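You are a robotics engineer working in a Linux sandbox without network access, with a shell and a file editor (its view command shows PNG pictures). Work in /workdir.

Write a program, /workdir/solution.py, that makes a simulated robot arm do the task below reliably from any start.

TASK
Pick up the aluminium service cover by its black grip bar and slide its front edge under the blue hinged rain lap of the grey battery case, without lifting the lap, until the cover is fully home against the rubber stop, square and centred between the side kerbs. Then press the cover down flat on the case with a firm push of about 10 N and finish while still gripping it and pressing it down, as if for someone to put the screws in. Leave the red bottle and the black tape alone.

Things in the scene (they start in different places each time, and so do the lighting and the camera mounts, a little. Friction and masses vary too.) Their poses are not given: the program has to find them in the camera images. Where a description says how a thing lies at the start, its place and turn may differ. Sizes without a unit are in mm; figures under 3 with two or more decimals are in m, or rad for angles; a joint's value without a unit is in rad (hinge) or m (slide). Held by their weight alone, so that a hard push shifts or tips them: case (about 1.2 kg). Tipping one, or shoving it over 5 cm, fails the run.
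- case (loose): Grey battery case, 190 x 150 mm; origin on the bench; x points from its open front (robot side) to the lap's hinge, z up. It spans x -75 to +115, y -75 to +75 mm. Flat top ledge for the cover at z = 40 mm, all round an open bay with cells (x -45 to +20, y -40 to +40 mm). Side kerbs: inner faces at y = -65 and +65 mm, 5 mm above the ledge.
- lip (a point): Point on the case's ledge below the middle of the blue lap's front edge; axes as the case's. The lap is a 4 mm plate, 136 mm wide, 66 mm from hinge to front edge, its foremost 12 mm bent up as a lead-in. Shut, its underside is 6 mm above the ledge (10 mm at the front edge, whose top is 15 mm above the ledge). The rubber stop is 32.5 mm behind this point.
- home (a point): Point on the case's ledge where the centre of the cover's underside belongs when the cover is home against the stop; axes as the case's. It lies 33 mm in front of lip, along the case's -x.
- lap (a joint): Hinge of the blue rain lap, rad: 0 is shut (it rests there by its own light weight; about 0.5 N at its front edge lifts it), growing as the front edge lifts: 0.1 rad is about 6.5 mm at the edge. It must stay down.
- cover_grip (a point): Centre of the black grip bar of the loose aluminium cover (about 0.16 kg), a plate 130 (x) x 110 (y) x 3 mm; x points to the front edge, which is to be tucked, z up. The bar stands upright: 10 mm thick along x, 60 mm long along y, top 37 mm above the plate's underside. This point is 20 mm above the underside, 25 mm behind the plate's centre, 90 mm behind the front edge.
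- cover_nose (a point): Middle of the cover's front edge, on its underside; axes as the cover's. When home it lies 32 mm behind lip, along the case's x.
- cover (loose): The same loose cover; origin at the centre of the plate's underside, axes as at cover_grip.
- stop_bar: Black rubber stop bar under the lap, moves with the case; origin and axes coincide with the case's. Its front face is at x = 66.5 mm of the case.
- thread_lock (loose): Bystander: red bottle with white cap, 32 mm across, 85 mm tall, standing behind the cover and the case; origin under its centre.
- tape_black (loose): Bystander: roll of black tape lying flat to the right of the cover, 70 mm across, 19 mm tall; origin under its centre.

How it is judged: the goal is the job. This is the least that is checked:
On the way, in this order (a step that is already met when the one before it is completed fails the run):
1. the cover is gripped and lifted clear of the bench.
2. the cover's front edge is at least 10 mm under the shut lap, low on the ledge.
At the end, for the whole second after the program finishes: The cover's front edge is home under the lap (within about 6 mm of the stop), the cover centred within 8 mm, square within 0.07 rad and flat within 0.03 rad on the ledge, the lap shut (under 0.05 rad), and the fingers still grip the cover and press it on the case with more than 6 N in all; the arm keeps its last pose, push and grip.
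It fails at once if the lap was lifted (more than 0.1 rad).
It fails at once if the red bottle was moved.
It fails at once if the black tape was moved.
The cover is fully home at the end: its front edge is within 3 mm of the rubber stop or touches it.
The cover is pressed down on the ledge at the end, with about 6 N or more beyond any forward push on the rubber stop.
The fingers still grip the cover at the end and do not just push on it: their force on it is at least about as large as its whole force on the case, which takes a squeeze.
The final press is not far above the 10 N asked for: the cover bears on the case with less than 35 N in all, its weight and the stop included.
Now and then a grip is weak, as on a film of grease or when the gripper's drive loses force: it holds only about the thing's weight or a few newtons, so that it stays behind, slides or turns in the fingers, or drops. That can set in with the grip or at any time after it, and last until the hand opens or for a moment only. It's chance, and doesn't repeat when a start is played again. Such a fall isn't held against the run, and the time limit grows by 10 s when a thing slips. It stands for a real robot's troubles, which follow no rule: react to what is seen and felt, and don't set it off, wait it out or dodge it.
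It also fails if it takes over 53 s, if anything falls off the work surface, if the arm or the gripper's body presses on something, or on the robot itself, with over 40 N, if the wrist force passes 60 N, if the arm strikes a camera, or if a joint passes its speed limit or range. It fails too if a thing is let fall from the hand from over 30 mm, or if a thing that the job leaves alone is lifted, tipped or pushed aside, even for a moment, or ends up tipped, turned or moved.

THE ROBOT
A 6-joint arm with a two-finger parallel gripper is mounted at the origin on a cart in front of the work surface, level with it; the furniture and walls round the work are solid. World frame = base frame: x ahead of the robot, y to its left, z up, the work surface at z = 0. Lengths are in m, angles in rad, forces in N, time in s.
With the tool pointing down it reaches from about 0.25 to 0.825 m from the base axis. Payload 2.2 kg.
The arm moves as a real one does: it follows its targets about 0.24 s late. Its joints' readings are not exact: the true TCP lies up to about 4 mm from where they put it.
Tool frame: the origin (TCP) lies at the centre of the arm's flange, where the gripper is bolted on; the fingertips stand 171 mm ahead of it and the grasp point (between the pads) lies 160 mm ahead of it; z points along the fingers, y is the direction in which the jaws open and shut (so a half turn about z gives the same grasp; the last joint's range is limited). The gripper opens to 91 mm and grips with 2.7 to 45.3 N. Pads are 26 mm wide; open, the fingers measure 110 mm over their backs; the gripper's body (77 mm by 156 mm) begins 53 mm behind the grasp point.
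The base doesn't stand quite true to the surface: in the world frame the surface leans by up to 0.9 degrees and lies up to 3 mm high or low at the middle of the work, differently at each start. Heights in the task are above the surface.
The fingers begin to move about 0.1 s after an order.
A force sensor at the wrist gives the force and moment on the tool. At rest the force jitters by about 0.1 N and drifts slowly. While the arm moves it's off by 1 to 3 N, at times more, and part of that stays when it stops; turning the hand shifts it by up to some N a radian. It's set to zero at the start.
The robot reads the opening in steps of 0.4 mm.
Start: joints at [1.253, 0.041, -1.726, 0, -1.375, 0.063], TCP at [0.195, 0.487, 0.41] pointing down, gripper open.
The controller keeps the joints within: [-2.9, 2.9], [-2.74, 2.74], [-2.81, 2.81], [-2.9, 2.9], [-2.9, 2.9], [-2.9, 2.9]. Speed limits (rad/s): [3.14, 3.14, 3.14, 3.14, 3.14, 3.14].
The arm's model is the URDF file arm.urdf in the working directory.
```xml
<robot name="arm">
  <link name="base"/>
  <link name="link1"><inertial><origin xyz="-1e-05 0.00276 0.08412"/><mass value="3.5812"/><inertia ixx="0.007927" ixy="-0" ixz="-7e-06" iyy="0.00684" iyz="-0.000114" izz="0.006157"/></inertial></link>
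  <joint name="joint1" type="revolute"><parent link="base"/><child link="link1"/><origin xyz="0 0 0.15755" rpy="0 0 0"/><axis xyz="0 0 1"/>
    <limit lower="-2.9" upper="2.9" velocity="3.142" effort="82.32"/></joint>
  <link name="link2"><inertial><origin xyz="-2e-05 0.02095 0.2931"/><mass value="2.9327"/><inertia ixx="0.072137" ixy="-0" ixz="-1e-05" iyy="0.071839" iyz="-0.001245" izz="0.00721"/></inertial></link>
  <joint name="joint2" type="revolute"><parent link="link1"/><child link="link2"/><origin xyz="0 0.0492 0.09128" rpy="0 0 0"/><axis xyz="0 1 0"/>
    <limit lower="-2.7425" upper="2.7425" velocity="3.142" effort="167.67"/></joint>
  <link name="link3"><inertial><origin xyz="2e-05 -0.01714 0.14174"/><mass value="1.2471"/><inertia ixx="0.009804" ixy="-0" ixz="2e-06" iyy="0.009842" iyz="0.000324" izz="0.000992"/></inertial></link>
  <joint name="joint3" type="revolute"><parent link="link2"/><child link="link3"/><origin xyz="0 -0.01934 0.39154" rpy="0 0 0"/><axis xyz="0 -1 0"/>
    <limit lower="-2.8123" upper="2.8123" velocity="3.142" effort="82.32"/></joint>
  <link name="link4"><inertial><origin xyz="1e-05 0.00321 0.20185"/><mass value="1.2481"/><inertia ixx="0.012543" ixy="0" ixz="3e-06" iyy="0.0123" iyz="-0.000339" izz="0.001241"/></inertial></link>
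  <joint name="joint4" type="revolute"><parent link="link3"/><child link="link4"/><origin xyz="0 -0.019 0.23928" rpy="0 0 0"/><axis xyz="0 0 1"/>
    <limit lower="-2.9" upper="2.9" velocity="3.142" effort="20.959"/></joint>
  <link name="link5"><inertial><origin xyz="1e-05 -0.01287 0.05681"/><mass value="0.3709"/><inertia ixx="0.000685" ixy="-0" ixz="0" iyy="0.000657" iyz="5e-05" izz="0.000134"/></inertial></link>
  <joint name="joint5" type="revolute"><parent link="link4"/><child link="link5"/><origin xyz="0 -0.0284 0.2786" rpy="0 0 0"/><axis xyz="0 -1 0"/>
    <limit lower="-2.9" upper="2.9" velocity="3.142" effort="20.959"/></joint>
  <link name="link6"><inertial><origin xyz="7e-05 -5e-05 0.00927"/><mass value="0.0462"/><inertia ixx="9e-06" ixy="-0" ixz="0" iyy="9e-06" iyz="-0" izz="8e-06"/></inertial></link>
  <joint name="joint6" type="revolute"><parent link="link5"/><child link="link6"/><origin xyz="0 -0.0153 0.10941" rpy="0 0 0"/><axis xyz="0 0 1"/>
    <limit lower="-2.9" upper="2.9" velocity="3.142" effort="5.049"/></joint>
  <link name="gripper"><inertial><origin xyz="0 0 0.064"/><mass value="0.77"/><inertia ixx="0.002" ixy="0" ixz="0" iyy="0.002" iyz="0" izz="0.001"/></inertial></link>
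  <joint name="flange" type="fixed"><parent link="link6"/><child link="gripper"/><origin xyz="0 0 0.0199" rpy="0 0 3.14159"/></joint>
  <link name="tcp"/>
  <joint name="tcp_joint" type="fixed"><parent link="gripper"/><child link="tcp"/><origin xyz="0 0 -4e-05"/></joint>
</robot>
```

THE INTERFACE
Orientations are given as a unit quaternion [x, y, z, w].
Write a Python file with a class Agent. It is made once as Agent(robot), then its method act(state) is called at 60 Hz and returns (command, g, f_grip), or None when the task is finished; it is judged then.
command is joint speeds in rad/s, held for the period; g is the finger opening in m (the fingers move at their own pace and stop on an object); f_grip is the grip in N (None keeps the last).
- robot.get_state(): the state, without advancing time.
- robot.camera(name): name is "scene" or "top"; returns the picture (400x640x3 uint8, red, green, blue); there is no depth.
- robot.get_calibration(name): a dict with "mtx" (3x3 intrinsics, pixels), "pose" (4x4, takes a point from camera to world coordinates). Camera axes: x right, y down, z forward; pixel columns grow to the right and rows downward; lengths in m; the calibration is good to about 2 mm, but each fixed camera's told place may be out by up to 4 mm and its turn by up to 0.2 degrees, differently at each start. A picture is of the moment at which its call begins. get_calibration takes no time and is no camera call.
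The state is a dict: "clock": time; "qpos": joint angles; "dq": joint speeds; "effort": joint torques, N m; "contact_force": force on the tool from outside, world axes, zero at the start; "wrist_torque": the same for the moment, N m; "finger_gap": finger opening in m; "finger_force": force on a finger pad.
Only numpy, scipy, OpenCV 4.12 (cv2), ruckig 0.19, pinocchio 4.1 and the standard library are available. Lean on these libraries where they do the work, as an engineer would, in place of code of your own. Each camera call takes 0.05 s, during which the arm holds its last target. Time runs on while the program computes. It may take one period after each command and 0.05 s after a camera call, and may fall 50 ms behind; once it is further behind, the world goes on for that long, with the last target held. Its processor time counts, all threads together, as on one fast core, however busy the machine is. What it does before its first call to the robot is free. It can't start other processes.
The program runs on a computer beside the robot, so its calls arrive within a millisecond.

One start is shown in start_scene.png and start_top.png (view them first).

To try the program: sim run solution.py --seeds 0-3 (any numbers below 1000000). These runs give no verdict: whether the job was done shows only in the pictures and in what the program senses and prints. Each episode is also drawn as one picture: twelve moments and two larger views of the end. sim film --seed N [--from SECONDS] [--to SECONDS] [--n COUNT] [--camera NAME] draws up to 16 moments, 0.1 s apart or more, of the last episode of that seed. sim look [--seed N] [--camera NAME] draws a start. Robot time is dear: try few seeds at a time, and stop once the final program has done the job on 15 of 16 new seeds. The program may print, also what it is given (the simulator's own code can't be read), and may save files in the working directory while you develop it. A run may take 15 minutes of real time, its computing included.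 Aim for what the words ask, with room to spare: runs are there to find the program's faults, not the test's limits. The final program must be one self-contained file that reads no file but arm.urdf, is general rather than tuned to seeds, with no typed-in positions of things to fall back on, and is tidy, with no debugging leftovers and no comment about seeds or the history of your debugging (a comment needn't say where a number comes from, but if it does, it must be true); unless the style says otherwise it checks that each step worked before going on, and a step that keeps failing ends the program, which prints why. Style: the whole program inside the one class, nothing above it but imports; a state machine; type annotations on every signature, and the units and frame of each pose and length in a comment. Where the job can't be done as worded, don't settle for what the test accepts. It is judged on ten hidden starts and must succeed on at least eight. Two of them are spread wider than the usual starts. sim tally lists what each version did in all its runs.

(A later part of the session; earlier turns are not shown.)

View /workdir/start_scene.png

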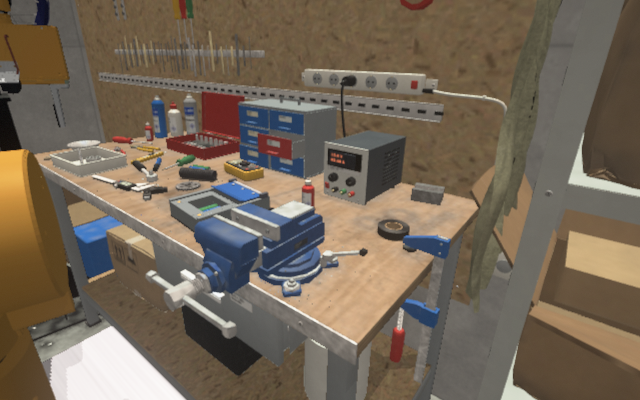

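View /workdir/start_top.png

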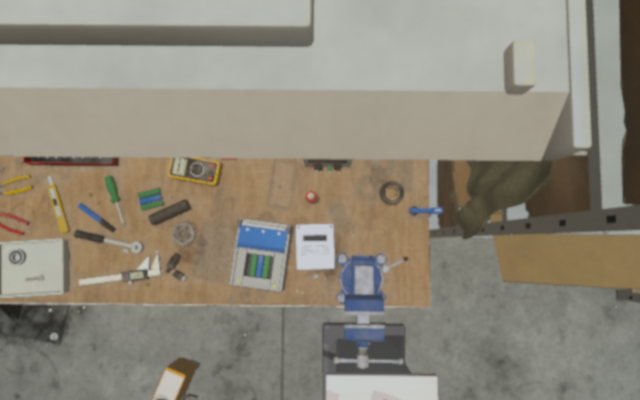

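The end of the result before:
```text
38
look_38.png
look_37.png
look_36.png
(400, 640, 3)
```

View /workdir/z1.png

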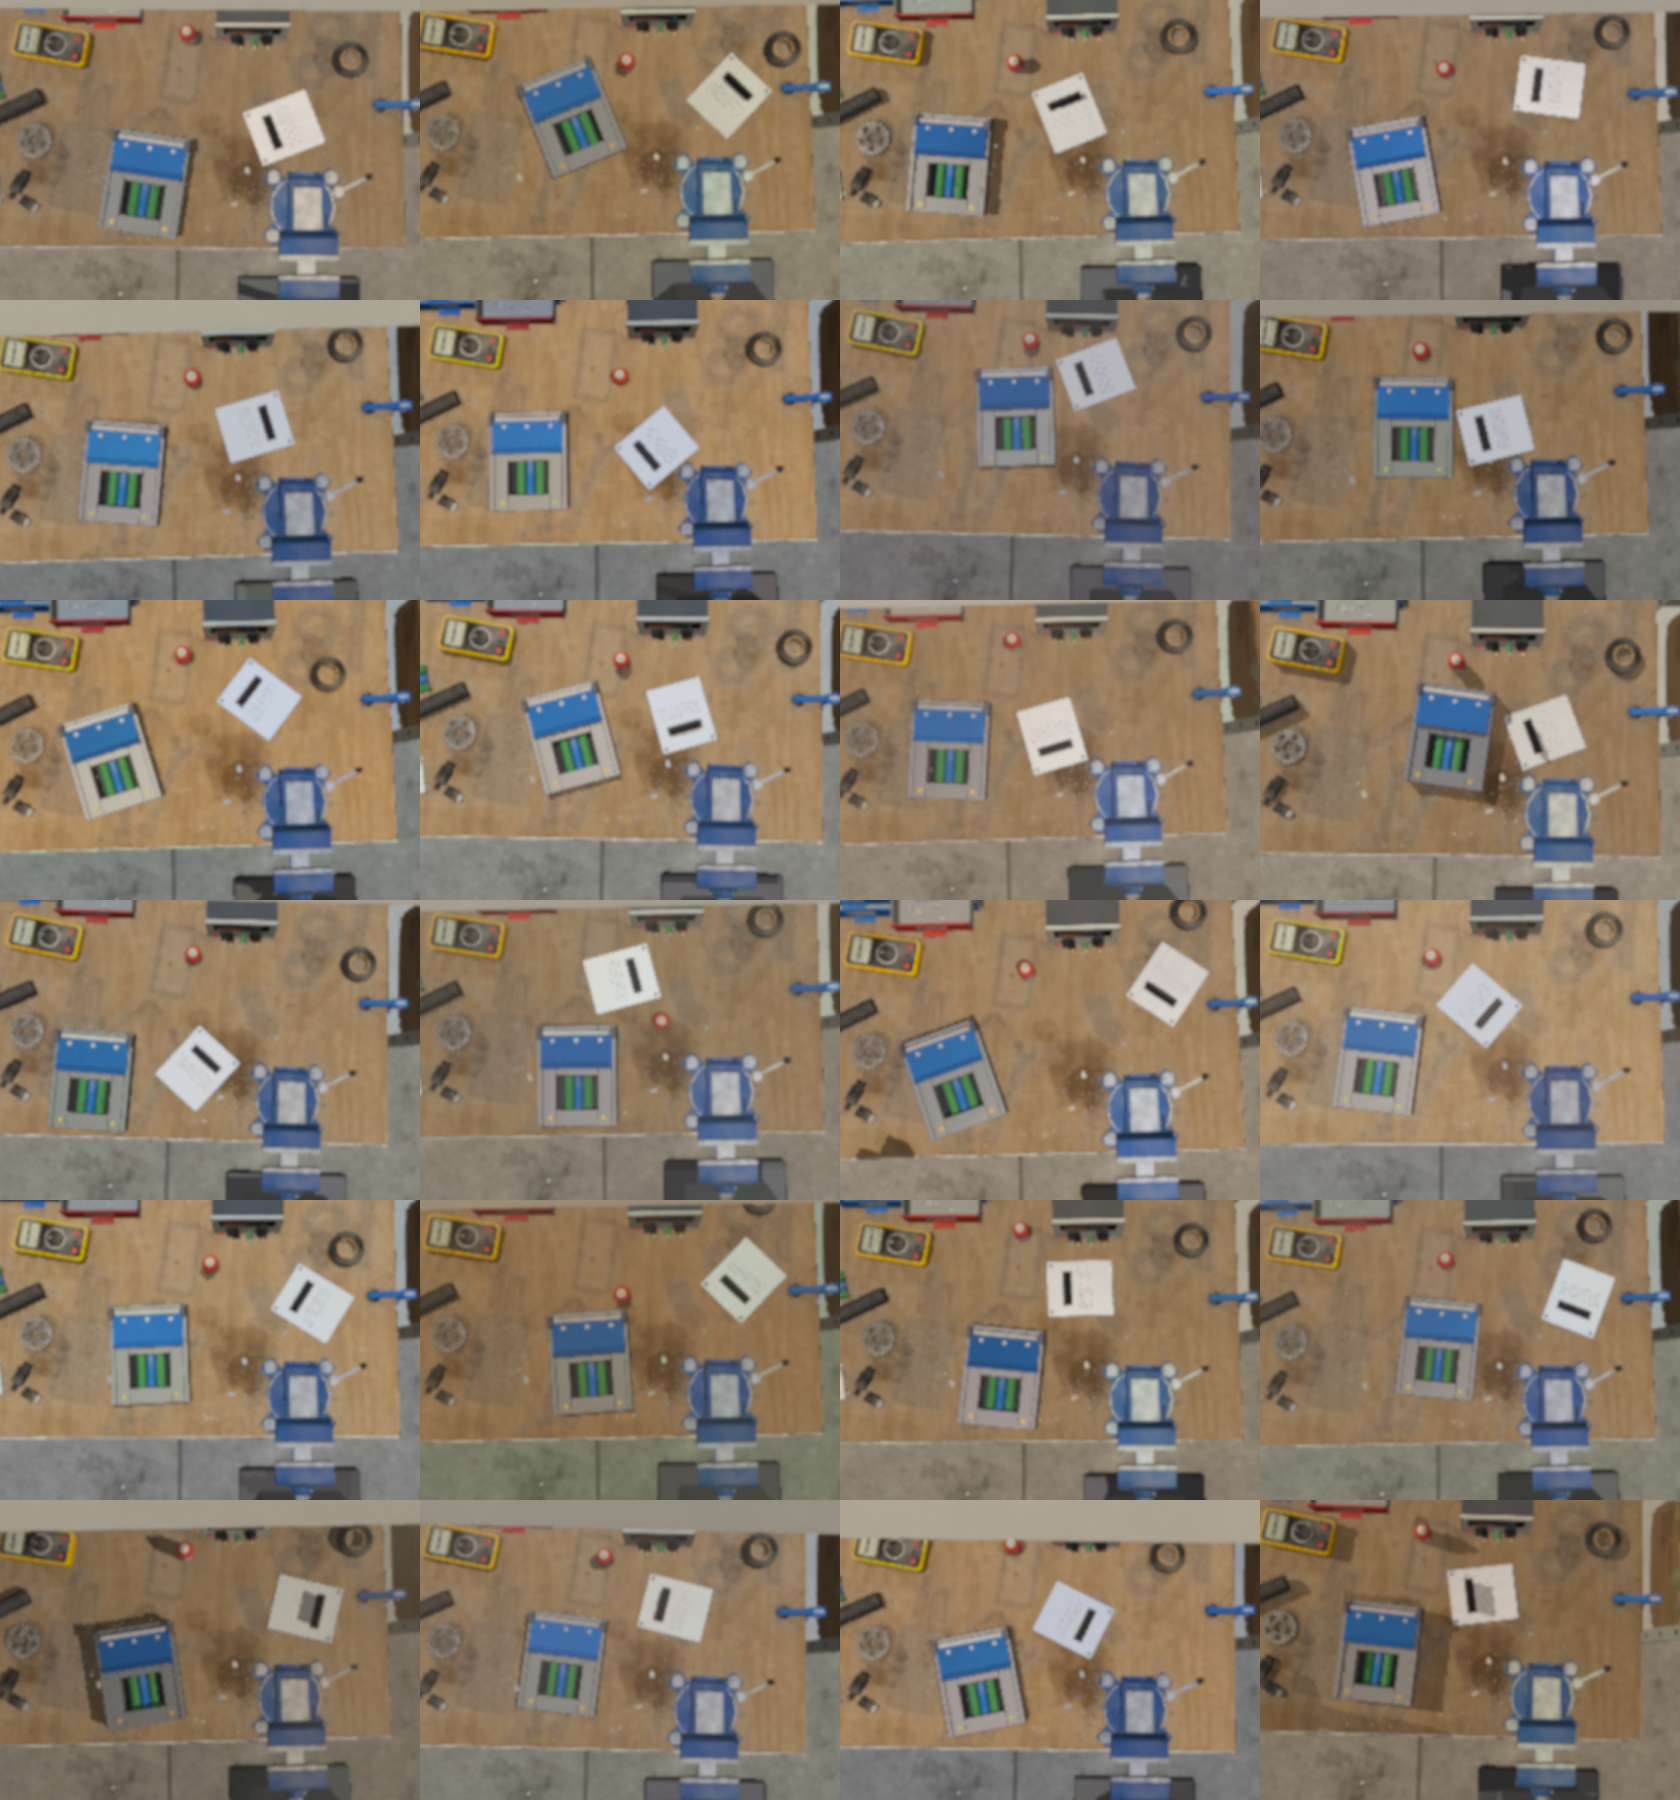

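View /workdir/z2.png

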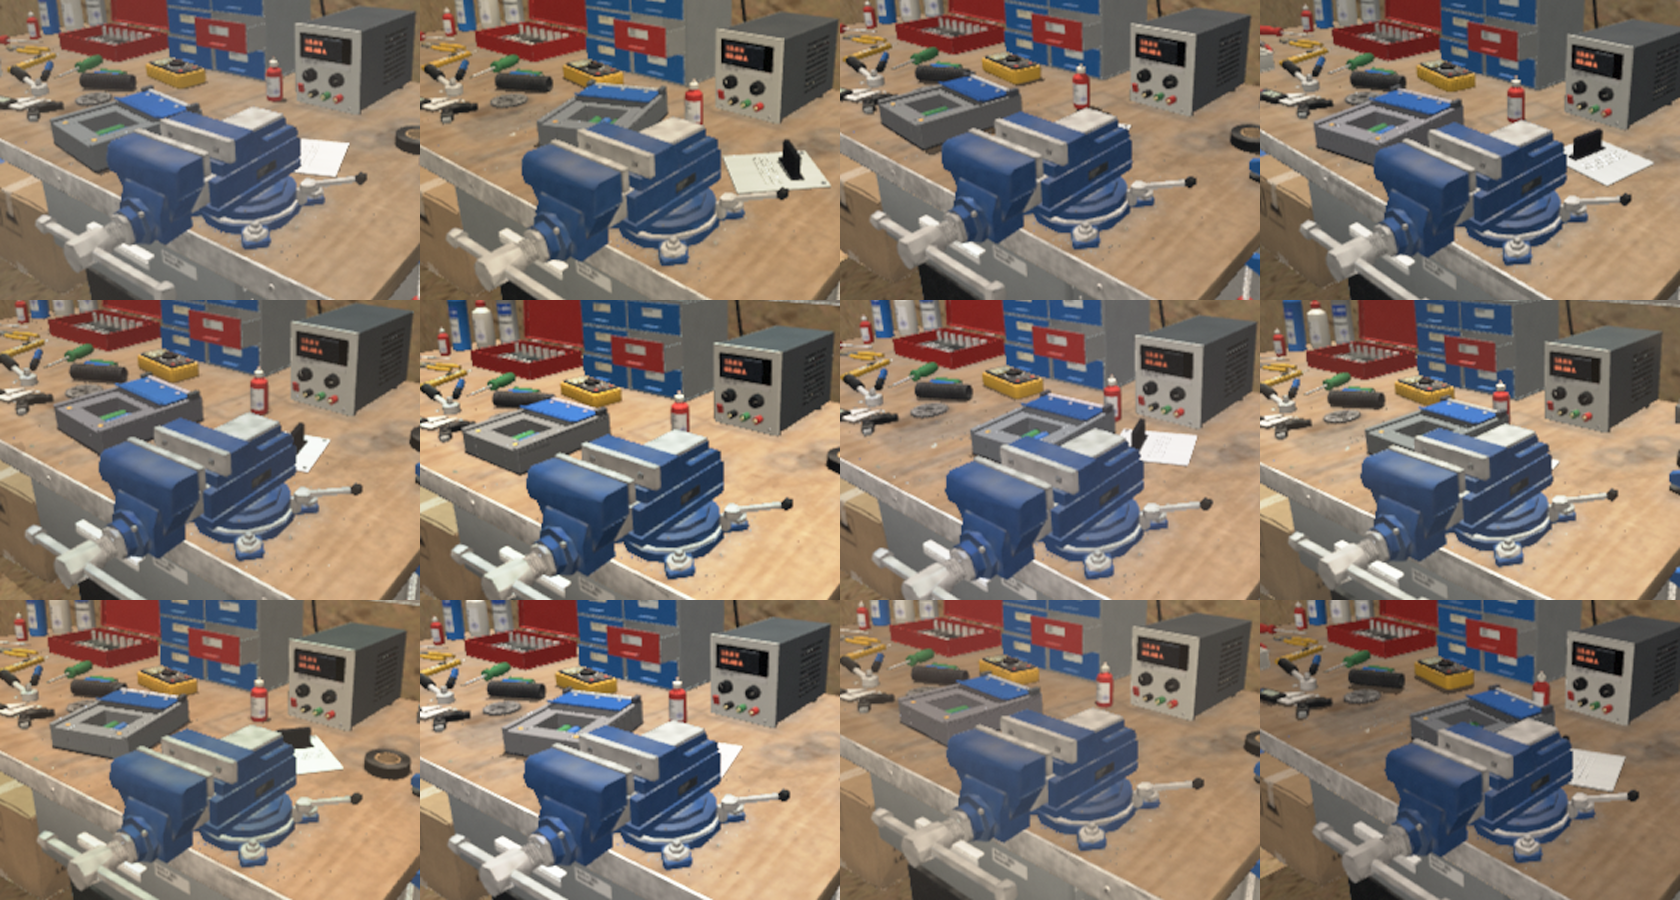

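```bash
cd /workdir; (for s in $(seq 24 119); do f=$(sim look --seed $s --camera top | cut -d' ' -f2); mv $f looks/top_$s.png; done) ; cat > o.py <<'E'
import pickle,glob,cv2,numpy as np
fs=sorted(glob.glob('d/g_*'))[::-1]
out=[]
for f in fs:
    d=pickle.load(open(f,'rb')); c=d['top_cal']
    print(np.std(d['top'][0].astype(float)-d['top'][1])/1.41)
    im=np.mean(d['top'],0).astype(np.uint8)
    P=c['mtx']@np.linalg.inv(c['pose'])[:3]
    z=0.0
    A=np.array([[0,-.001,.85],[-.001,0,.55],[0,0,z],[0,0,1]])
    o=cv2.warpPerspective(im,P@A,(800,650),flags=cv2.INTER_CUBIC|cv2.WARP_INVERSE_MAP)
    for i in range(50,800,100): cv2.line(o,(i,0),(i,8),(255,0,0)); cv2.putText(o,'%.1f'%(.55-i/1000),(i,20),0,.4,(255,0,0))
    for i in range(50,650,100): cv2.line(o,(0,i),(8,i),(255,0,0)); cv2.putText(o,'%.1f'%(.85-i/1000),(10,i),0,.4,(255,0,0))
    out.append(o[...,::-1])
cv2.imwrite('z1.png',np.hstack(out))
d=pickle.load(open(fs[1],'rb'))
cv2.imwrite('z2.png',cv2.resize(np.mean(d['scene'],0).astype(np.uint8)[160:300,190:420,::-1],None,fx=7,fy=7,interpolation=cv2.INTER_CUBIC))
import pinocchio as pin
m=pin.buildModelFromUrdf('arm.urdf');D=m.createData();pin.framesForwardKinematics(m,D,d['st']['qpos']);print(D.oMf[m.getFrameId('tcp')])
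E
python3 o.py
```

View /workdir/z1.png

View /workdir/z2.png

```text
0.5108035791599596
0.5336786988814303
  R =
    0.371667     0.928366 -0.000651286
    0.928365    -0.371668  -0.00155921
 -0.00168958 -2.51225e-05    -0.999999
  p = 0.195055 0.487283 0.408943
```

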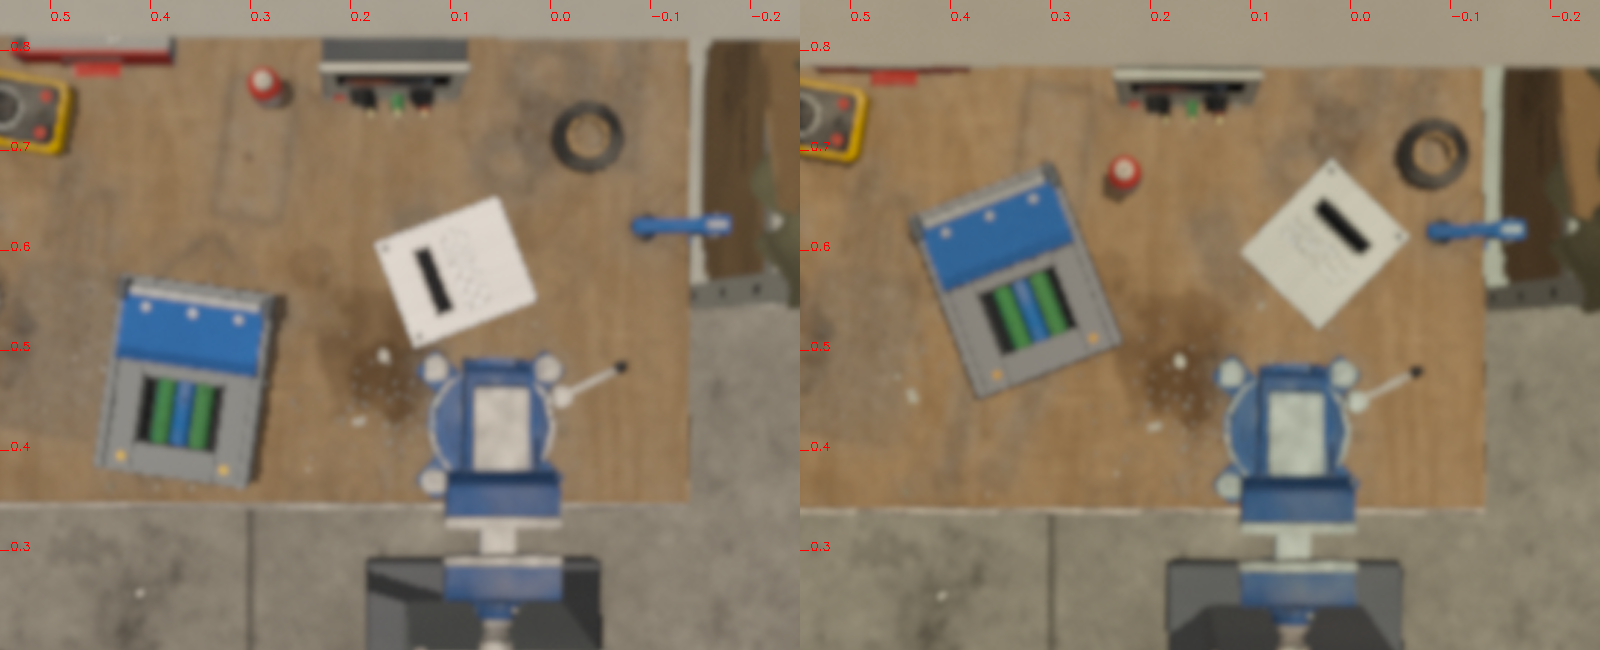

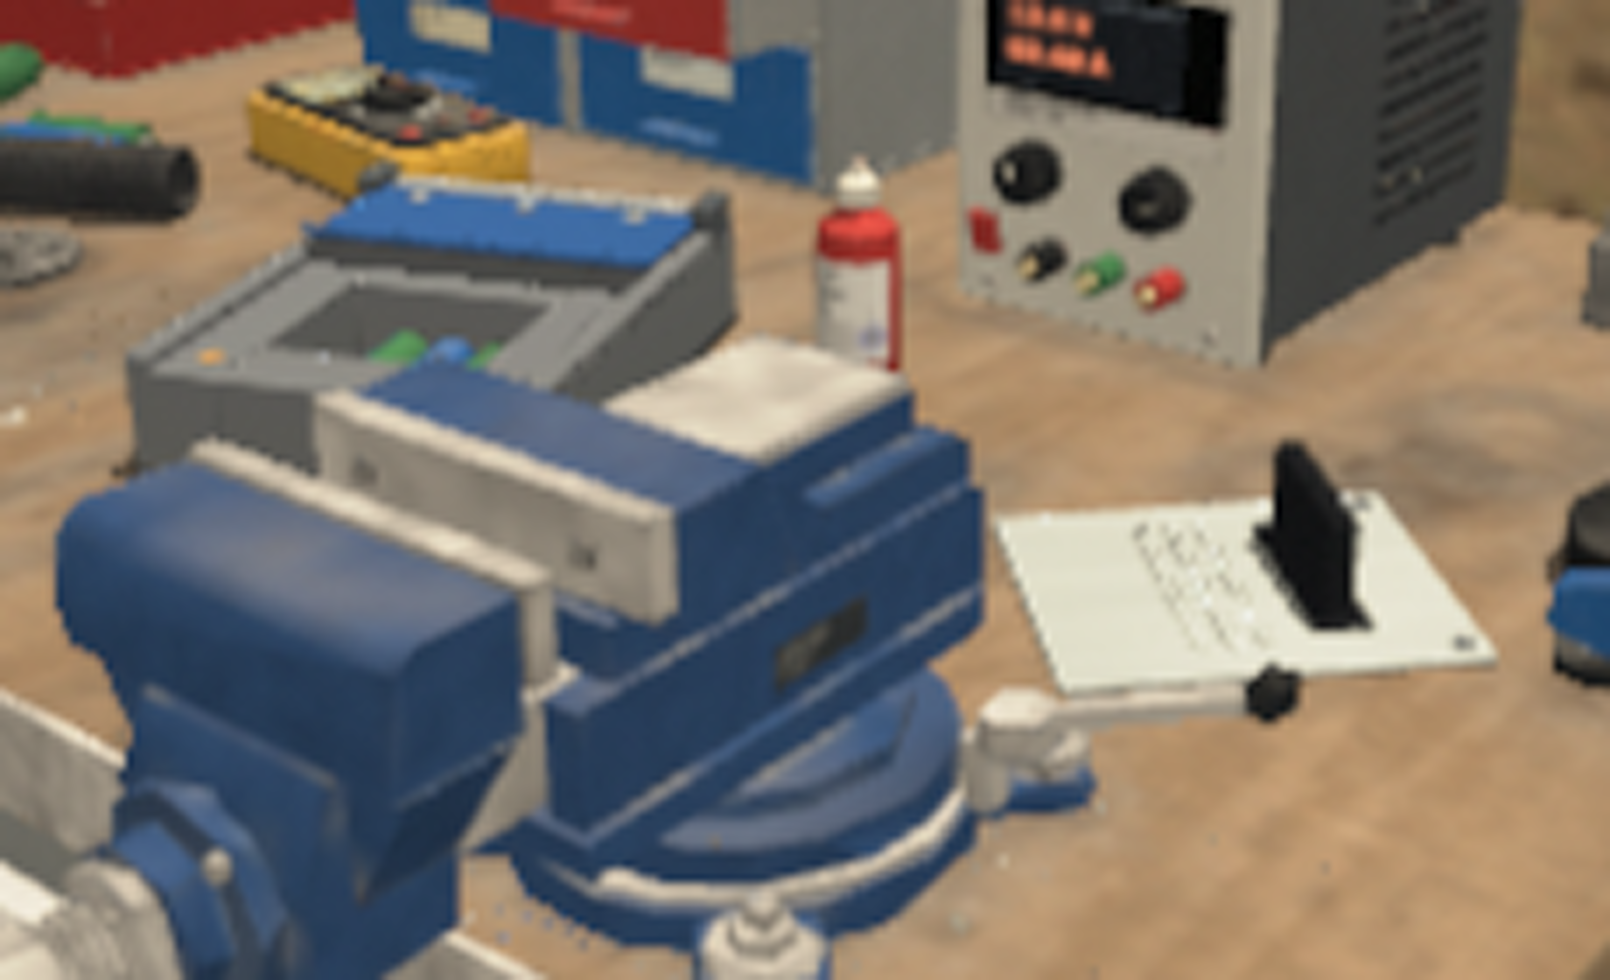

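```bash
cd /workdir; cat > cal.py <<'E'
# approximate calibrations for the free 'look' pictures, by registering them to a calibrated picture
import pickle,glob,cv2,numpy as np
d=pickle.load(open(sorted(glob.glob('d/g_*'))[1],'rb')); c=d['top_cal'];K=c['mtx'];T=c['pose']
ref=cv2.cvtColor(d['top'][0],cv2.COLOR_RGB2GRAY)
sift=cv2.SIFT_create(contrastThreshold=.01)
up=lambda g:cv2.resize(g,None,fx=2,fy=2,interpolation=cv2.INTER_CUBIC)
k0,d0=sift.detectAndCompute(up(ref),None)
def back(uv,z):
    r=T[:3,:3]@np.linalg.solve(K,[*uv,1]);return T[:3,3]+r*(z-T[2,3])/r[2]
out={}
for s in range(120):
    g=cv2.imread(f'looks/top_{s}.png',0);k,de=sift.detectAndCompute(up(g),None)
    m=[a for a,b in cv2.BFMatcher().knnMatch(d0,de,k=2) if a.distance<.8*b.distance]
    X=np.array([back(np.array(k0[a.queryIdx].pt)/2-.25,.012) for a in m]);u=np.array([k[a.trainIdx].pt for a in m])/2-.25
    ok=(X[:,0]>.34)&(X[:,0]<.76)&(X[:,1]>-.18)
    _,r,t,inl=cv2.solvePnPRansac(X[ok],u[ok],K,None,reprojectionError=1.2,iterationsCount=2000,flags=cv2.SOLVEPNP_SQPNP)
    M=np.eye(4);M[:3,:3]=cv2.Rodrigues(r)[0];M[:3,3]=t[:,0];P=np.linalg.inv(M)
    out[s]={'mtx':K,'pose':P}
    if s<10:print(s,len(inl),P[:3,3])
pickle.dump(out,open('d/cals.pkl','wb'))
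# triangulate a few vise points in seed 1
d=pickle.load(open(sorted(glob.glob('d/g_*'))[0],'rb'))
def ray(c,uv):
    r=c['pose'][:3,:3]@np.linalg.solve(c['mtx'],[*uv,1]);return c['pose'][:3,3],r/np.linalg.norm(r)
def tri(sz,xy):
    o,r=ray(d['scene_cal'],(190+(sz[0]+.5)/7-.5,160+(sz[1]+.5)/7-.5));o2=d['top_cal']['pose'][:3,3];r2=np.array([.85-xy[1]/1e3,.55-(xy[0]-800)/1e3,0])-o2
    t=np.linalg.lstsq(np.c_[r,-r2],o2-o,rcond=None)[0];print(o+r*t[0],o2+r2*t[1])
tri((905,378),(1324,392));tri((765,340),(1270,392));tri((675,512),(1355,524));tri((980,490),(1326,368));tri((1270,692),(1416,372));tri((860,160),(1124,169))
E
python3 cal.py
```

```text
0 555 [0.52169402 0.1804584  1.37141091]
1 180 [0.53169155 0.17848906 1.37631909]
2 164 [0.52629932 0.16301064 1.39677894]
3 205 [0.54160901 0.16553071 1.39226739]
4 133 [0.54967452 0.17134618 1.37352632]
5 163 [0.50723901 0.16349496 1.39937154]
6 132 [0.53357893 0.15051024 1.39691967]
7 214 [0.54080241 0.17825804 1.36544974]
8 187 [0.50605867 0.17894122 1.38635614]
9 182 [0.5075163  0.16641117 1.39461363]
[0.46760609 0.0360031  0.11638087] [0.46502085 0.03921342 0.11617197]
[0.46926705 0.08358475 0.11455695] [0.4649171  0.0884961  0.11445527]
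[0.35241585 0.00756136 0.1338062 ] [0.34702026 0.01326349 0.13387549]
[0.48908162 0.02822027 0.07903483] [0.48537156 0.03305919 0.07863643]
[ 0.48378672 -0.06195144  0.05298781] [ 0.48038932 -0.05655515  0.0521664 ]
[0.67755345 0.21716738 0.08297059] [0.67250958 0.22330627 0.08265253]
```

```bash
cd /workdir; cat > per.py <<'E'
import cv2, numpy as np
from scipy.optimize import least_squares
from scipy.spatial.transform import Rotation
class P:
    CELL=0.004
    def __init__(self,cal):
        self.proj=cal['mtx']@np.linalg.inv(cal['pose'])[:3]; self.eye=cal['pose'][:3,3]
    @staticmethod
    def pose(x,y,z,yaw):
        T=np.eye(4);T[:3,:3]=Rotation.from_euler('z',yaw).as_matrix();T[:3,3]=x,y,z;return T
    def pixels(self,pts):
        h=pts@self.proj[:,:3].T+self.proj[:,3];return h[...,:2]/h[...,2:]
    def plan_view(self,img,z):
        c=self.CELL
        A=np.array([[c,0,0.2],[0,c,-0.6],[0,0,z],[0,0,1]])
        return cv2.warpPerspective(img,self.proj@A,(175,330),flags=cv2.INTER_LINEAR|cv2.WARP_INVERSE_MAP)
    def search(self,img,z,patches,yaws):
        view=self.plan_view(img,z);n=32
        g=(np.mgrid[-n:n+1,-n:n+1]*self.CELL)
        best=(-1,None)
        for yaw in yaws:
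            c,s=np.cos(yaw),np.sin(yaw);x=c*g[1]+s*g[0];y=-s*g[1]+c*g[0]
            t=np.zeros(x.shape+(len(patches[0][4]),),np.float32);m=np.zeros(x.shape,np.float32)
            for x0,x1,y0,y1,v in patches:
                k=(x>=x0)&(x<=x1)&(y>=y0)&(y<=y1);t[k]=v;m[k]=1
            r=np.nan_to_num(cv2.matchTemplate(view,t,cv2.TM_CCOEFF_NORMED,mask=m),posinf=0,neginf=0)
            _,v,_,(i,j)=cv2.minMaxLoc(r)
            if v>best[0]:best=(v,self.pose(0.2+(i+n)*self.CELL,-0.6+(j+n)*self.CELL,0,yaw))
        return best
    @staticmethod
    def outline(x0,x1,y0,y1,z,sides='fblr'):
        out=[]
        for s in sides:
            if s in 'fb':
                for y in np.arange(y0+.008,y1-.0079,.004): out.append([x1 if s=='f' else x0,y,z,1 if s=='f' else -1,0,0])
            else:
                for x in np.arange(x0+.008,x1-.0079,.004): out.append([x,y1 if s=='l' else y0,z,0,1 if s=='l' else -1,0])
        return np.array(out)
    def edges(self,feat,T,model,reach):
        p=model[:,:3]@T[:3,:3].T+T[:3,3];n=model[:,3:]@T[:3,:3].T
        u=self.pixels(p);tg=self.pixels(p+.001*np.cross(T[:3,2],n))-u
        d=np.c_[-tg[:,1],tg[:,0]];d*=np.sign(np.sum(d*(self.pixels(p+.001*n)-u),1))[:,None]/np.linalg.norm(d,axis=1)[:,None]
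        s=np.arange(-reach-1,reach+1.01,.125)
        q=(u[:,None]+s[None,:,None]*d[:,None]).astype(np.float32)
        pr=cv2.remap(feat,q[...,0],q[...,1],cv2.INTER_CUBIC)
        fall=pr[:,:-16]-pr[:,16:];k=fall.argmax(1)
        st=fall.max(1);st[(k==0)|(k==fall.shape[1]-1)]=0
        return u+s[8:-8][k][:,None]*d,d,st
    def fit(self,parts,T,free=(0,1,5),reaches=(4,2,1.5)):
        for reach in reaches:
            E=[self.edges(f,T,m,reach) for f,m in parts]
            ok=np.concatenate([e[2]>max(.3*np.percentile(e[2],80),6) for e in E])
            u=np.vstack([e[0] for e in E])[ok];d=np.vstack([e[1] for e in E])[ok];pts=np.vstack([m[:,:3] for _,m in parts])[ok]
            def moved(v):
                w=np.zeros(6);w[list(free)]=v;M=T.copy();M[:3,3]+=w[:3];M[:3,:3]=Rotation.from_rotvec(w[3:]).as_matrix()@T[:3,:3];return M
            def res(v):
                M=moved(v);return np.sum((self.pixels(pts@M[:3,:3].T+M[:3,3])-u)*d,1)
            r=least_squares(res,np.zeros(len(free)),loss='soft_l1' if reach>2 else 'cauchy',f_scale=.4,x_scale='jac',max_nfev=15)
            T=moved(r.x)
        self.dbg=(u,r.fun,ok)
        return T,np.sum(abs(r.fun)<.6)/len(ok)
    def find_cover(self,img):
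        f=np.ascontiguousarray(img[...,2])
        sc,T=self.search(f,.003,[(-.075,.075,-.065,.065,[.35]),(-.065,.065,-.055,.055,[1]),(-.033,-.017,-.032,.032,[.15])],np.arange(0,6.28,np.pi/18))
        return sc,*self.fit([(f,self.outline(-.065,.065,-.055,.055,.003))],T)
    def find_case(self,img):
        r,g,b=cv2.split(img);s=r+g+b+30
        f=cv2.merge([(b-r)/s,(g-(r+b)/2)/s])
        sc,T=self.search(f,.045,[(-.085,.1,-.085,.085,[-.17,0]),(-.075,.1,-.075,.075,[0,0]),(.034,.094,-.068,.068,[.35,0]),(-.045,.02,-.03,.03,[0,.2]),(-.045,.02,-.009,.009,[.35,0])],np.arange(-1.6,1.6,.1))
        lap=np.vstack([self.outline(.034,.094,-.068,.068,.05,'lr'),self.outline(.034,.094,-.068,.068,.0545,'b')])
        return sc,*self.fit([(b-r,lap),(-r,self.outline(-.045,.02,-.04,.04,.04))],T)
E
cat > t1.py <<'E'
from per import *
import pickle,time
cv2.setNumThreads(1)
cals=pickle.load(open('d/cals.pkl','rb'));A=[];B=[];rows=[]
for s in range(120):
    p=P(cals[s]);im=cv2.imread(f'looks/top_{s}.png')[...,::-1].astype(np.float32)
    t=time.time();a=p.find_cover(im);t1=time.time();b=p.find_case(im);t2=time.time()
    y=lambda T:np.arctan2(T[1,0],T[0,0])
    rows.append([s,a[0],a[2],*a[1][:2,3],y(a[1]),b[0],b[2],*b[1][:2,3],y(b[1]),t1-t,t2-t1])
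    for T,z,L in((a[1],.003,A),(b[1],.045,B)):
        M=T@np.array([[0,-.0004,.14],[-.0004,0,.14],[0,0,z],[0,0,1]])
        L.append(cv2.warpPerspective(im,p.proj@M,(700,700),flags=cv2.INTER_CUBIC|cv2.WARP_INVERSE_MAP))
np.set_printoptions(precision=3,suppress=True,linewidth=150);r=np.array(rows);print(r.min(0),r.max(0),np.median(r,0),sep='\n')
for c in(1,2,6,7):print(r[np.argsort(r[:,c])[:4]])
np.save('d/rows.npy',r)
cv2.imwrite('z1.png',np.hstack([np.mean(A,0),np.mean(B,0)])[...,::-1])
E
OMP_NUM_THREADS=1 python3 t1.py
```

View /workdir/z1.png

```text
[ 0.     0.738  0.387  0.478 -0.026 -3.106  0.909  0.748  0.436  0.246 -0.155  0.215  0.38 ]
[119.      0.925   1.      0.703   0.249   3.023   0.952   1.      0.583   0.444   0.391   0.275   0.454]
[59.5    0.893  0.726  0.618  0.1   -0.238  0.93   0.991  0.482  0.356  0.108  0.235  0.413]
[[111.      0.738   0.689   0.7    -0.008  -2.748   0.909   0.991   0.481   0.397   0.208   0.252   0.452]
 [106.      0.745   0.613   0.6     0.146  -1.149   0.938   0.939   0.508   0.314   0.105   0.249   0.422]
 [ 94.      0.764   0.764   0.551   0.2     1.801   0.928   0.896   0.524   0.364  -0.129   0.245   0.428]
 [ 20.      0.78    0.991   0.601   0.023   1.312   0.924   0.878   0.46    0.347   0.134   0.215   0.38 ]]
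[[75.     0.88   0.387  0.618  0.17  -2.619  0.916  1.     0.48   0.361  0.225  0.244  0.417]
 [53.     0.869  0.415  0.522  0.209  0.853  0.931  1.     0.479  0.363  0.361  0.226  0.396]
 [47.     0.887  0.472  0.647  0.058  1.22   0.928  0.93   0.531  0.263 -0.094  0.228  0.389]
 [48.     0.895  0.481  0.586  0.174 -2.457  0.915  1.     0.456  0.398  0.231  0.225  0.403]]
[[111.      0.738   0.689   0.7    -0.008  -2.748   0.909   0.991   0.481   0.397   0.208   0.252   0.452]
 [ 31.      0.902   0.5     0.478   0.222  -1.951   0.914   0.991   0.458   0.419   0.11    0.235   0.402]
 [ 84.      0.871   1.      0.655   0.052  -0.438   0.914   1.      0.516   0.337   0.33    0.242   0.434]
 [ 48.      0.895   0.481   0.586   0.174  -2.457   0.915   1.      0.456   0.398   0.231   0.225   0.403]]
[[ 65.      0.861   0.915   0.682   0.056   1.727   0.946   0.748   0.496   0.327  -0.024   0.219   0.4  ]
 [109.      0.896   0.5     0.6     0.144   2.238   0.916   0.87    0.442   0.407   0.026   0.244   0.439]
 [ 64.      0.9     0.925   0.666   0.105   1.959   0.922   0.87    0.454   0.428   0.014   0.232   0.39 ]
 [ 74.      0.868   0.925   0.593   0.113   1.208   0.922   0.87    0.498   0.29    0.215   0.236   0.417]]
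[ WARN:0@82.786] global loadsave.cpp:1063 imwrite_ Unsupported depth image for selected encoder is fallbacked to CV_8U.
```

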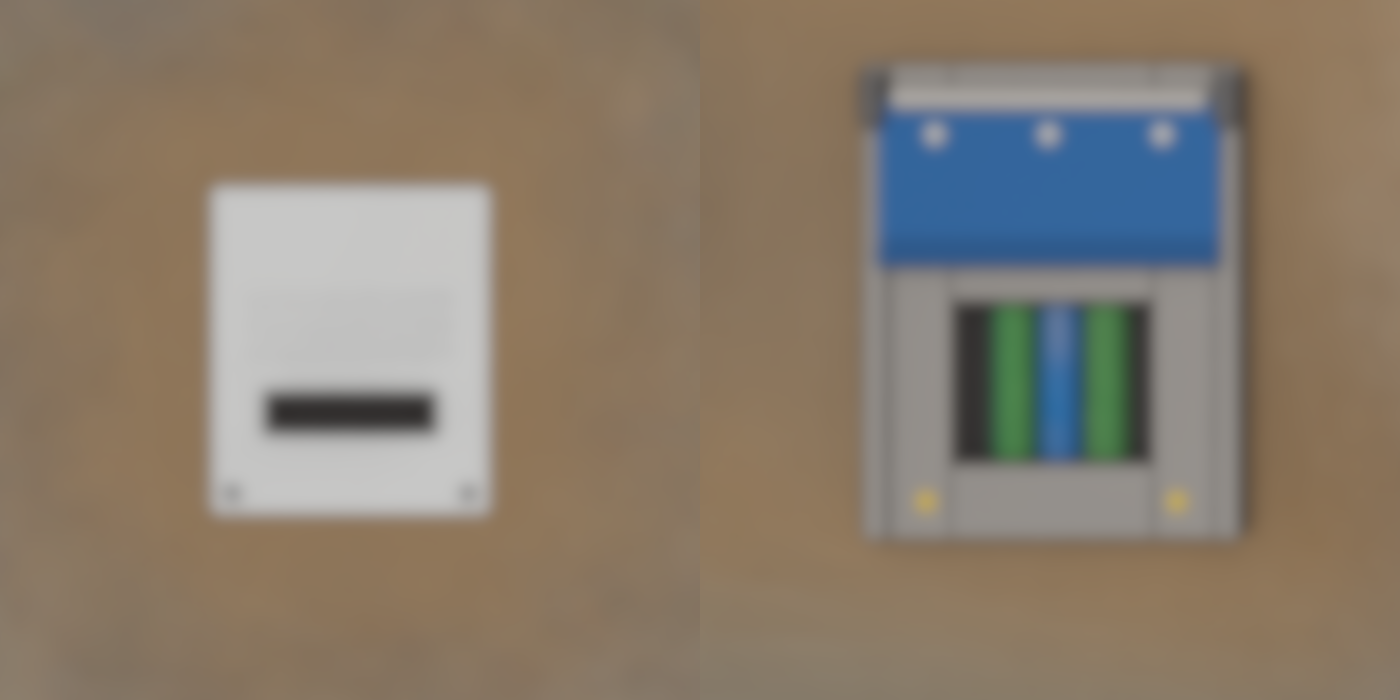

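```bash
cd /workdir; cat > t2.py <<'E'
from per import *
import pickle
cals=pickle.load(open('d/cals.pkl','rb'));R=np.load('d/rows.npy')
np.set_printoptions(precision=2,suppress=True,linewidth=150)
for gam in (1,1.6,2.2):
  o=[]
  for r in R[:40]:
    s=int(r[0]);p=P(cals[s]);im=cv2.imread(f'looks/top_{s}.png')[...,::-1].astype(np.float32);f=np.ascontiguousarray(255*(im[...,2]/255)**gam)
    T=p.pose(r[3],r[4],0,r[5]);v=[]
    for side in 'fblr':
        m=p.outline(-.065,.065,-.055,.055,.003,side);u,d,st=p.edges(f,T,m,2);v.append(np.median(np.sum((u-p.pixels(m[:,:3]@T[:3,:3].T+T[:3,3]))*d,1))*2.95)
    o.append([(v[0]+v[1])/2,(v[2]+v[3])/2])
  print(gam,np.mean(o,0),np.std(o,0))
# clearances
out=[];ims=[]
for r in R:
    s=int(r[0]);p=P(cals[s]);im=cv2.imread(f'looks/top_{s}.png')[...,::-1].astype(np.float32)
    v=p.plan_view(im,.06);red=(v[...,0]-np.maximum(v[...,1],v[...,2])*1.7)/(v.sum(2)+30)
    red=cv2.GaussianBlur(red,(0,0),3);red[:,148:]=-1;red[:,:70]=-1;red[250:]=-1;red[:150]=-1
    _,sc,_,(i,j)=cv2.minMaxLoc(red);b=np.array([.2+i*.004,-.6+j*.004,0,1])
    T=p.pose(r[3],r[4],0,r[5]);Ti=np.linalg.inv(T)
    def dist(q):
        l=Ti@q;return np.hypot(max(abs(l[0]+.025)-.078,0),max(abs(l[1])-.0385,0))
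    vise=min(dist(np.array([.488,y,0,1])) for y in np.linspace(.03,.095,9))
    psu=min(dist(np.array([.755,y,0,1])) for y in np.linspace(.09,.23,19))
    C=np.linalg.inv(p.pose(r[8],r[9],0,r[10]))@b
    out.append([s,dist(b)*1e3,vise*1e3,psu*1e3,b[0]*1e3,b[1]*1e3,C[0]*1e3,C[1]*1e3,np.hypot(max(abs(C[0]+.04)-.1,0),max(abs(C[1])-.055,0))*1e3])
out=np.array(out)
for c in(1,2,3,8):print(out[np.argsort(out[:,c])[:7]])
print(out.min(0),out.max(0))
ss=[111,106,94,65]+list(out[np.argsort(out[:,1])[:4],0])+list(out[np.argsort(out[:,2])[:4],0])
ims=[cv2.resize(cv2.imread(f'looks/top_{int(s)}.png')[140:340,200:430],None,fx=2,fy=2,interpolation=cv2.INTER_CUBIC) for s in ss]
cv2.imwrite('z1.png',np.vstack([np.hstack(ims[i*4:i*4+4]) for i in range(3)]))
E
python3 t2.py
```

View /workdir/z1.png

```text
1 [1.34 1.35] [0.3  0.26]
1.6 [0.9  0.87] [0.26 0.24]
2.2 [0.46 0.42] [0.23 0.21]
[[  83.      2.71  113.13   26.43  716.    256.    277.35 -138.22  232.74]
 [   2.     26.78   75.84   57.17  680.    288.    217.22 -115.97  168.63]
 [ 102.     45.29  120.28   29.92  744.    300.    264.01  -66.67  204.34]
 [  75.     45.57   96.73   29.15  728.    276.    223.3  -137.96  183.16]
 [  48.     47.38   72.78   64.72  700.    272.    209.11 -178.29  193.48]
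 [  69.     49.69   91.04   29.37  704.    280.    191.25 -127.65  150.02]
 [  96.     52.69  127.38   60.22  696.    280.    181.62  -97.65  128.88]]
[[  87.     76.7     0.    148.52  660.    248.    127.79 -133.83  103.96]
 [  46.    310.89    5.45  101.83  780.    396.    354.3    81.31  295.47]
 [   9.    254.75    6.36  104.23  780.    396.    258.31  -24.65  198.31]
 [  59.    129.05    6.71   91.    672.    204.    149.35  -96.33   98.45]
 [ 103.    173.41    6.71  180.43  744.    264.    232.95 -212.57  233.97]
 [  66.    216.94    7.72  103.37  728.    296.    168.63  -19.88  108.63]
 [  44.    157.49   12.03   87.22  676.    232.    153.57 -205.29  177.04]]
[[  39.    144.88  114.71    0.    728.    284.    246.07   -4.81  186.07]
 [  73.    117.47  114.14    0.    672.    248.    142.35 -115.3   102.06]
 [  98.    130.75  124.85    0.    656.    248.    206.14 -132.14  165.25]
 [ 105.     66.22  113.27    9.89  668.    292.    156.79  -40.99   96.79]
 [ 108.    161.27  112.42   19.47  728.    272.    256.82  -24.68  196.82]
 [  25.     81.8    83.28   20.27  668.    244.    224.24 -121.49  177.19]
 [  88.    325.02  156.31   21.49  780.    396.    240.15   70.56  180.82]]
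[[ 116.    173.12  101.5    60.93  668.    216.     77.97 -118.43   65.93]
 [  82.     64.6    81.56   21.74  652.    216.     54.83 -126.26   71.26]
 [ 101.    119.8    12.03  120.24  636.    344.    121.91  -90.99   71.61]
 [  42.     76.09   48.02  115.22  616.    180.    122.45  -97.93   75.78]
 [   1.    151.27   57.79  112.51  668.    220.     68.09 -133.24   78.65]
 [  17.    130.4    57.67   97.94  616.    236.    137.52  -75.69   80.24]
 [  84.    187.66   57.08   44.22  684.    288.    143.12 -100.54   94.78]]
[   0.      2.71    0.      0.    560.    172.     54.83 -215.67   65.93] [119.   355.1  165.05 215.63 780.   396.   354.3  164.36 295.47]
```

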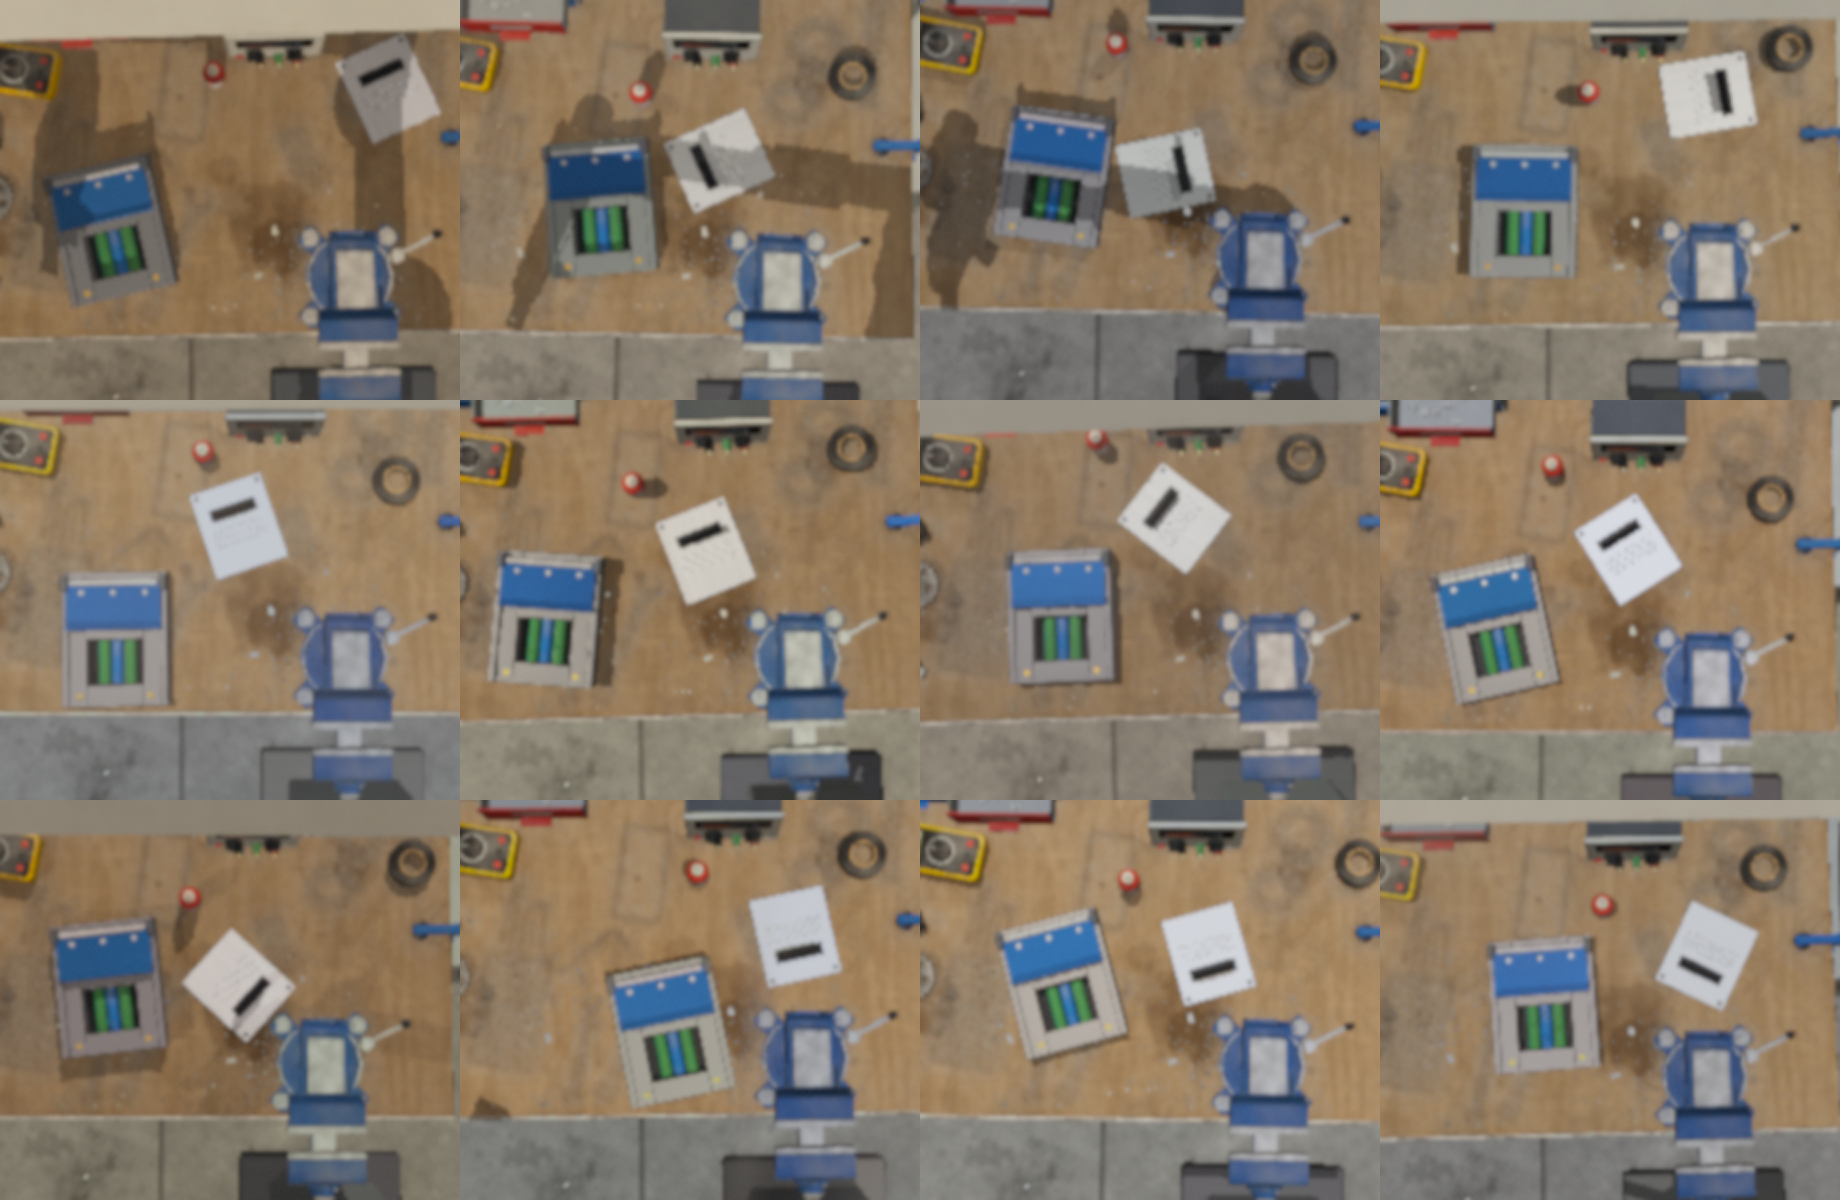

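```bash
cd /workdir; cat > exp.py <<'E'
import pickle,time,pinocchio as pin
from ruckig import Ruckig,InputParameter,Trajectory,Synchronization
exec(open('/workdir/per.py').read())
class Agent:
    DT=1/60
    def __init__(s,robot):
        cv2.setNumThreads(1)
        s.r=robot;s.m=pin.buildModelFromUrdf('arm.urdf');s.d=s.m.createData();s.f=s.m.getFrameId('tcp')
        s.off=pin.SE3(np.array([[0,1,0],[1,0,0],[0,0,-1.]]),np.array([0,0,.16]))
        s.st=robot.get_state();s.q=s.st['qpos'].copy();s.x=s.fk(s.q);s.g=.05;s.fg=40;s.log=[];s.pics=[];s.tag='';s.gen=s.main()
    def fk(s,q):
        pin.framesForwardKinematics(s.m,s.d,q);H=s.d.oMf[s.f]*s.off;z=H.rotation[:,2];t=np.cross([0,0,1],z);R=pin.exp3(-t)@H.rotation
        return np.r_[H.translation,t[:2],np.arctan2(R[1,0],R[0,0])]
    def ik(s,x):
        T=pin.SE3(pin.exp3(np.r_[x[3:5],0])@pin.exp3(np.r_[0,0,x[5]]),x[:3].copy())*s.off.inverse();q=s.q.copy()
        for _ in range(3):
            J=pin.computeFrameJacobian(s.m,s.d,q,s.f);pin.framesForwardKinematics(s.m,s.d,q)
            q+=np.linalg.solve(J,pin.log6(s.d.oMf[s.f].actInv(T)).vector)
        return q
    def act(s,st):
        s.st=st
        s.log.append((s.tag,np.r_[st['clock'],s.x,s.fk(st['qpos']),st['contact_force'],st['wrist_torque'],st['finger_gap'],st['finger_force'],st['effort'],st['dq']]))
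        try: next(s.gen)
        except StopIteration:
            pickle.dump((s.log,s.pics,s.r.get_calibration('top'),s.r.get_calibration('scene'),s.info),open('/workdir/d/e_%d.pkl'%(time.time()*1000),'wb'));return None
        q=s.ik(s.x);v=(q-s.q)/s.DT;s.q=q;return v,s.g,s.fg
    def move(s,x,v=.4,a=1.):
        i=InputParameter(6);i.current_position=list(s.x);i.target_position=list(x);i.max_velocity=[v]*3+[1,1,1.6];i.max_acceleration=[a]*3+[3,3,4];i.max_jerk=[6*a]*3+[20]*3;i.synchronization=Synchronization.Phase
        t=Trajectory(6);Ruckig(6).calculate(i,t)
        for k in np.arange(s.DT,t.duration+s.DT,s.DT):
            s.x=np.array(t.at_time(min(k,t.duration))[0]);yield
    def wait(s,t):
        F=[]
        for _ in range(int(t*60)):
            yield
            F.append(s.st['contact_force'])
        return np.mean(F[-6:],0)
    def pic(s):
        s.pics.append((s.tag,s.fk(s.st['qpos']),s.r.camera('top'),s.r.camera('scene')))
    def creep(s,d,v,dist,thr):
        F0=yield from s.wait(.4);d=np.array(d,float)
        for _ in range(int(dist/v*60)):
            s.x[:3]+=d*v/60;yield
            if -(s.st['contact_force']-F0)@d>thr:break
        return F0
    def main(s):
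        p=P(s.r.get_calibration('top'));im=s.r.camera('top').astype(np.float32);s.pic()
        _,C,_=p.find_cover(im);_,K,_=p.find_case(im);s.info=(C,K)
        cy=np.arctan2(C[1,0],C[0,0]);ky=np.arctan2(K[1,0],K[0,0]);turn=0
        if cy>1.2:turn=-np.pi
        g=C@[-.025,0,0,1];s.tag='app'
        yield from s.move(np.r_[g[:2],.2,0,0,cy+turn]);s.tag='down'
        yield from s.move(np.r_[g[:2],.028,0,0,cy+turn],.25);s.tag='touch'
        yield from s.creep([0,0,-1],.01,.03,3);s.tag='hold';zc=s.fk(s.st['qpos'])[2]
        x=s.x.copy();x[2]=zc+.006;yield from s.move(x,.05);yield from s.wait(.5);s.pic();s.tag='close'
        s.g=0;yield from s.wait(1.2);s.pic();s.tag='lift';x[2]=.18
        yield from s.move(x,.25);yield from s.wait(.6);s.tag='carry'
        g=K@[.034-.008-.09,0,0,1];x=np.r_[g[:2],.18,0,0,ky+turn]
        yield from s.move(x,.3);s.tag='lower';x[2]=.075;yield from s.move(x,.25);yield from s.wait(.6);s.pic();s.tag='land'
        F0=yield from s.creep([0,0,-1],.006,.03,2.5);s.tag='landed';yield from s.wait(.8);s.pic()
        for k in range(3):
            s.tag='dz';s.x[2]+=.0005;yield from s.wait(.6)
        s.x[2]-=.0005;yield from s.wait(.6)
        s.tag='slide';yield from s.creep(K[:3,0],.012,.05,4);s.tag='stop';yield from s.wait(.8);s.pic()
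        for k in range(4):
            s.tag='press';s.x[2]-=.0004;yield from s.wait(.6)
            if s.st['contact_force'][2]-F0[2]>12:break
        s.pic()
E
sim run exp.py --seeds 0; python3 -c "import matplotlib"
```

```text
seed 0: ran (24.4 s, 0.77 s of it while the program computed)
  peaks (forces smoothed over 0.04 s; joint_speed as a share of its limit): {'wrist_N': 24.93, 'joint_speed': 0.35}
seed 0 drawn, picture: /workdir/pics/film_3_0.png
1 run
Traceback (most recent call last):
  File "<string>", line 1, in <module>
    import matplotlib
ModuleNotFoundError: No module named 'matplotlib'
```

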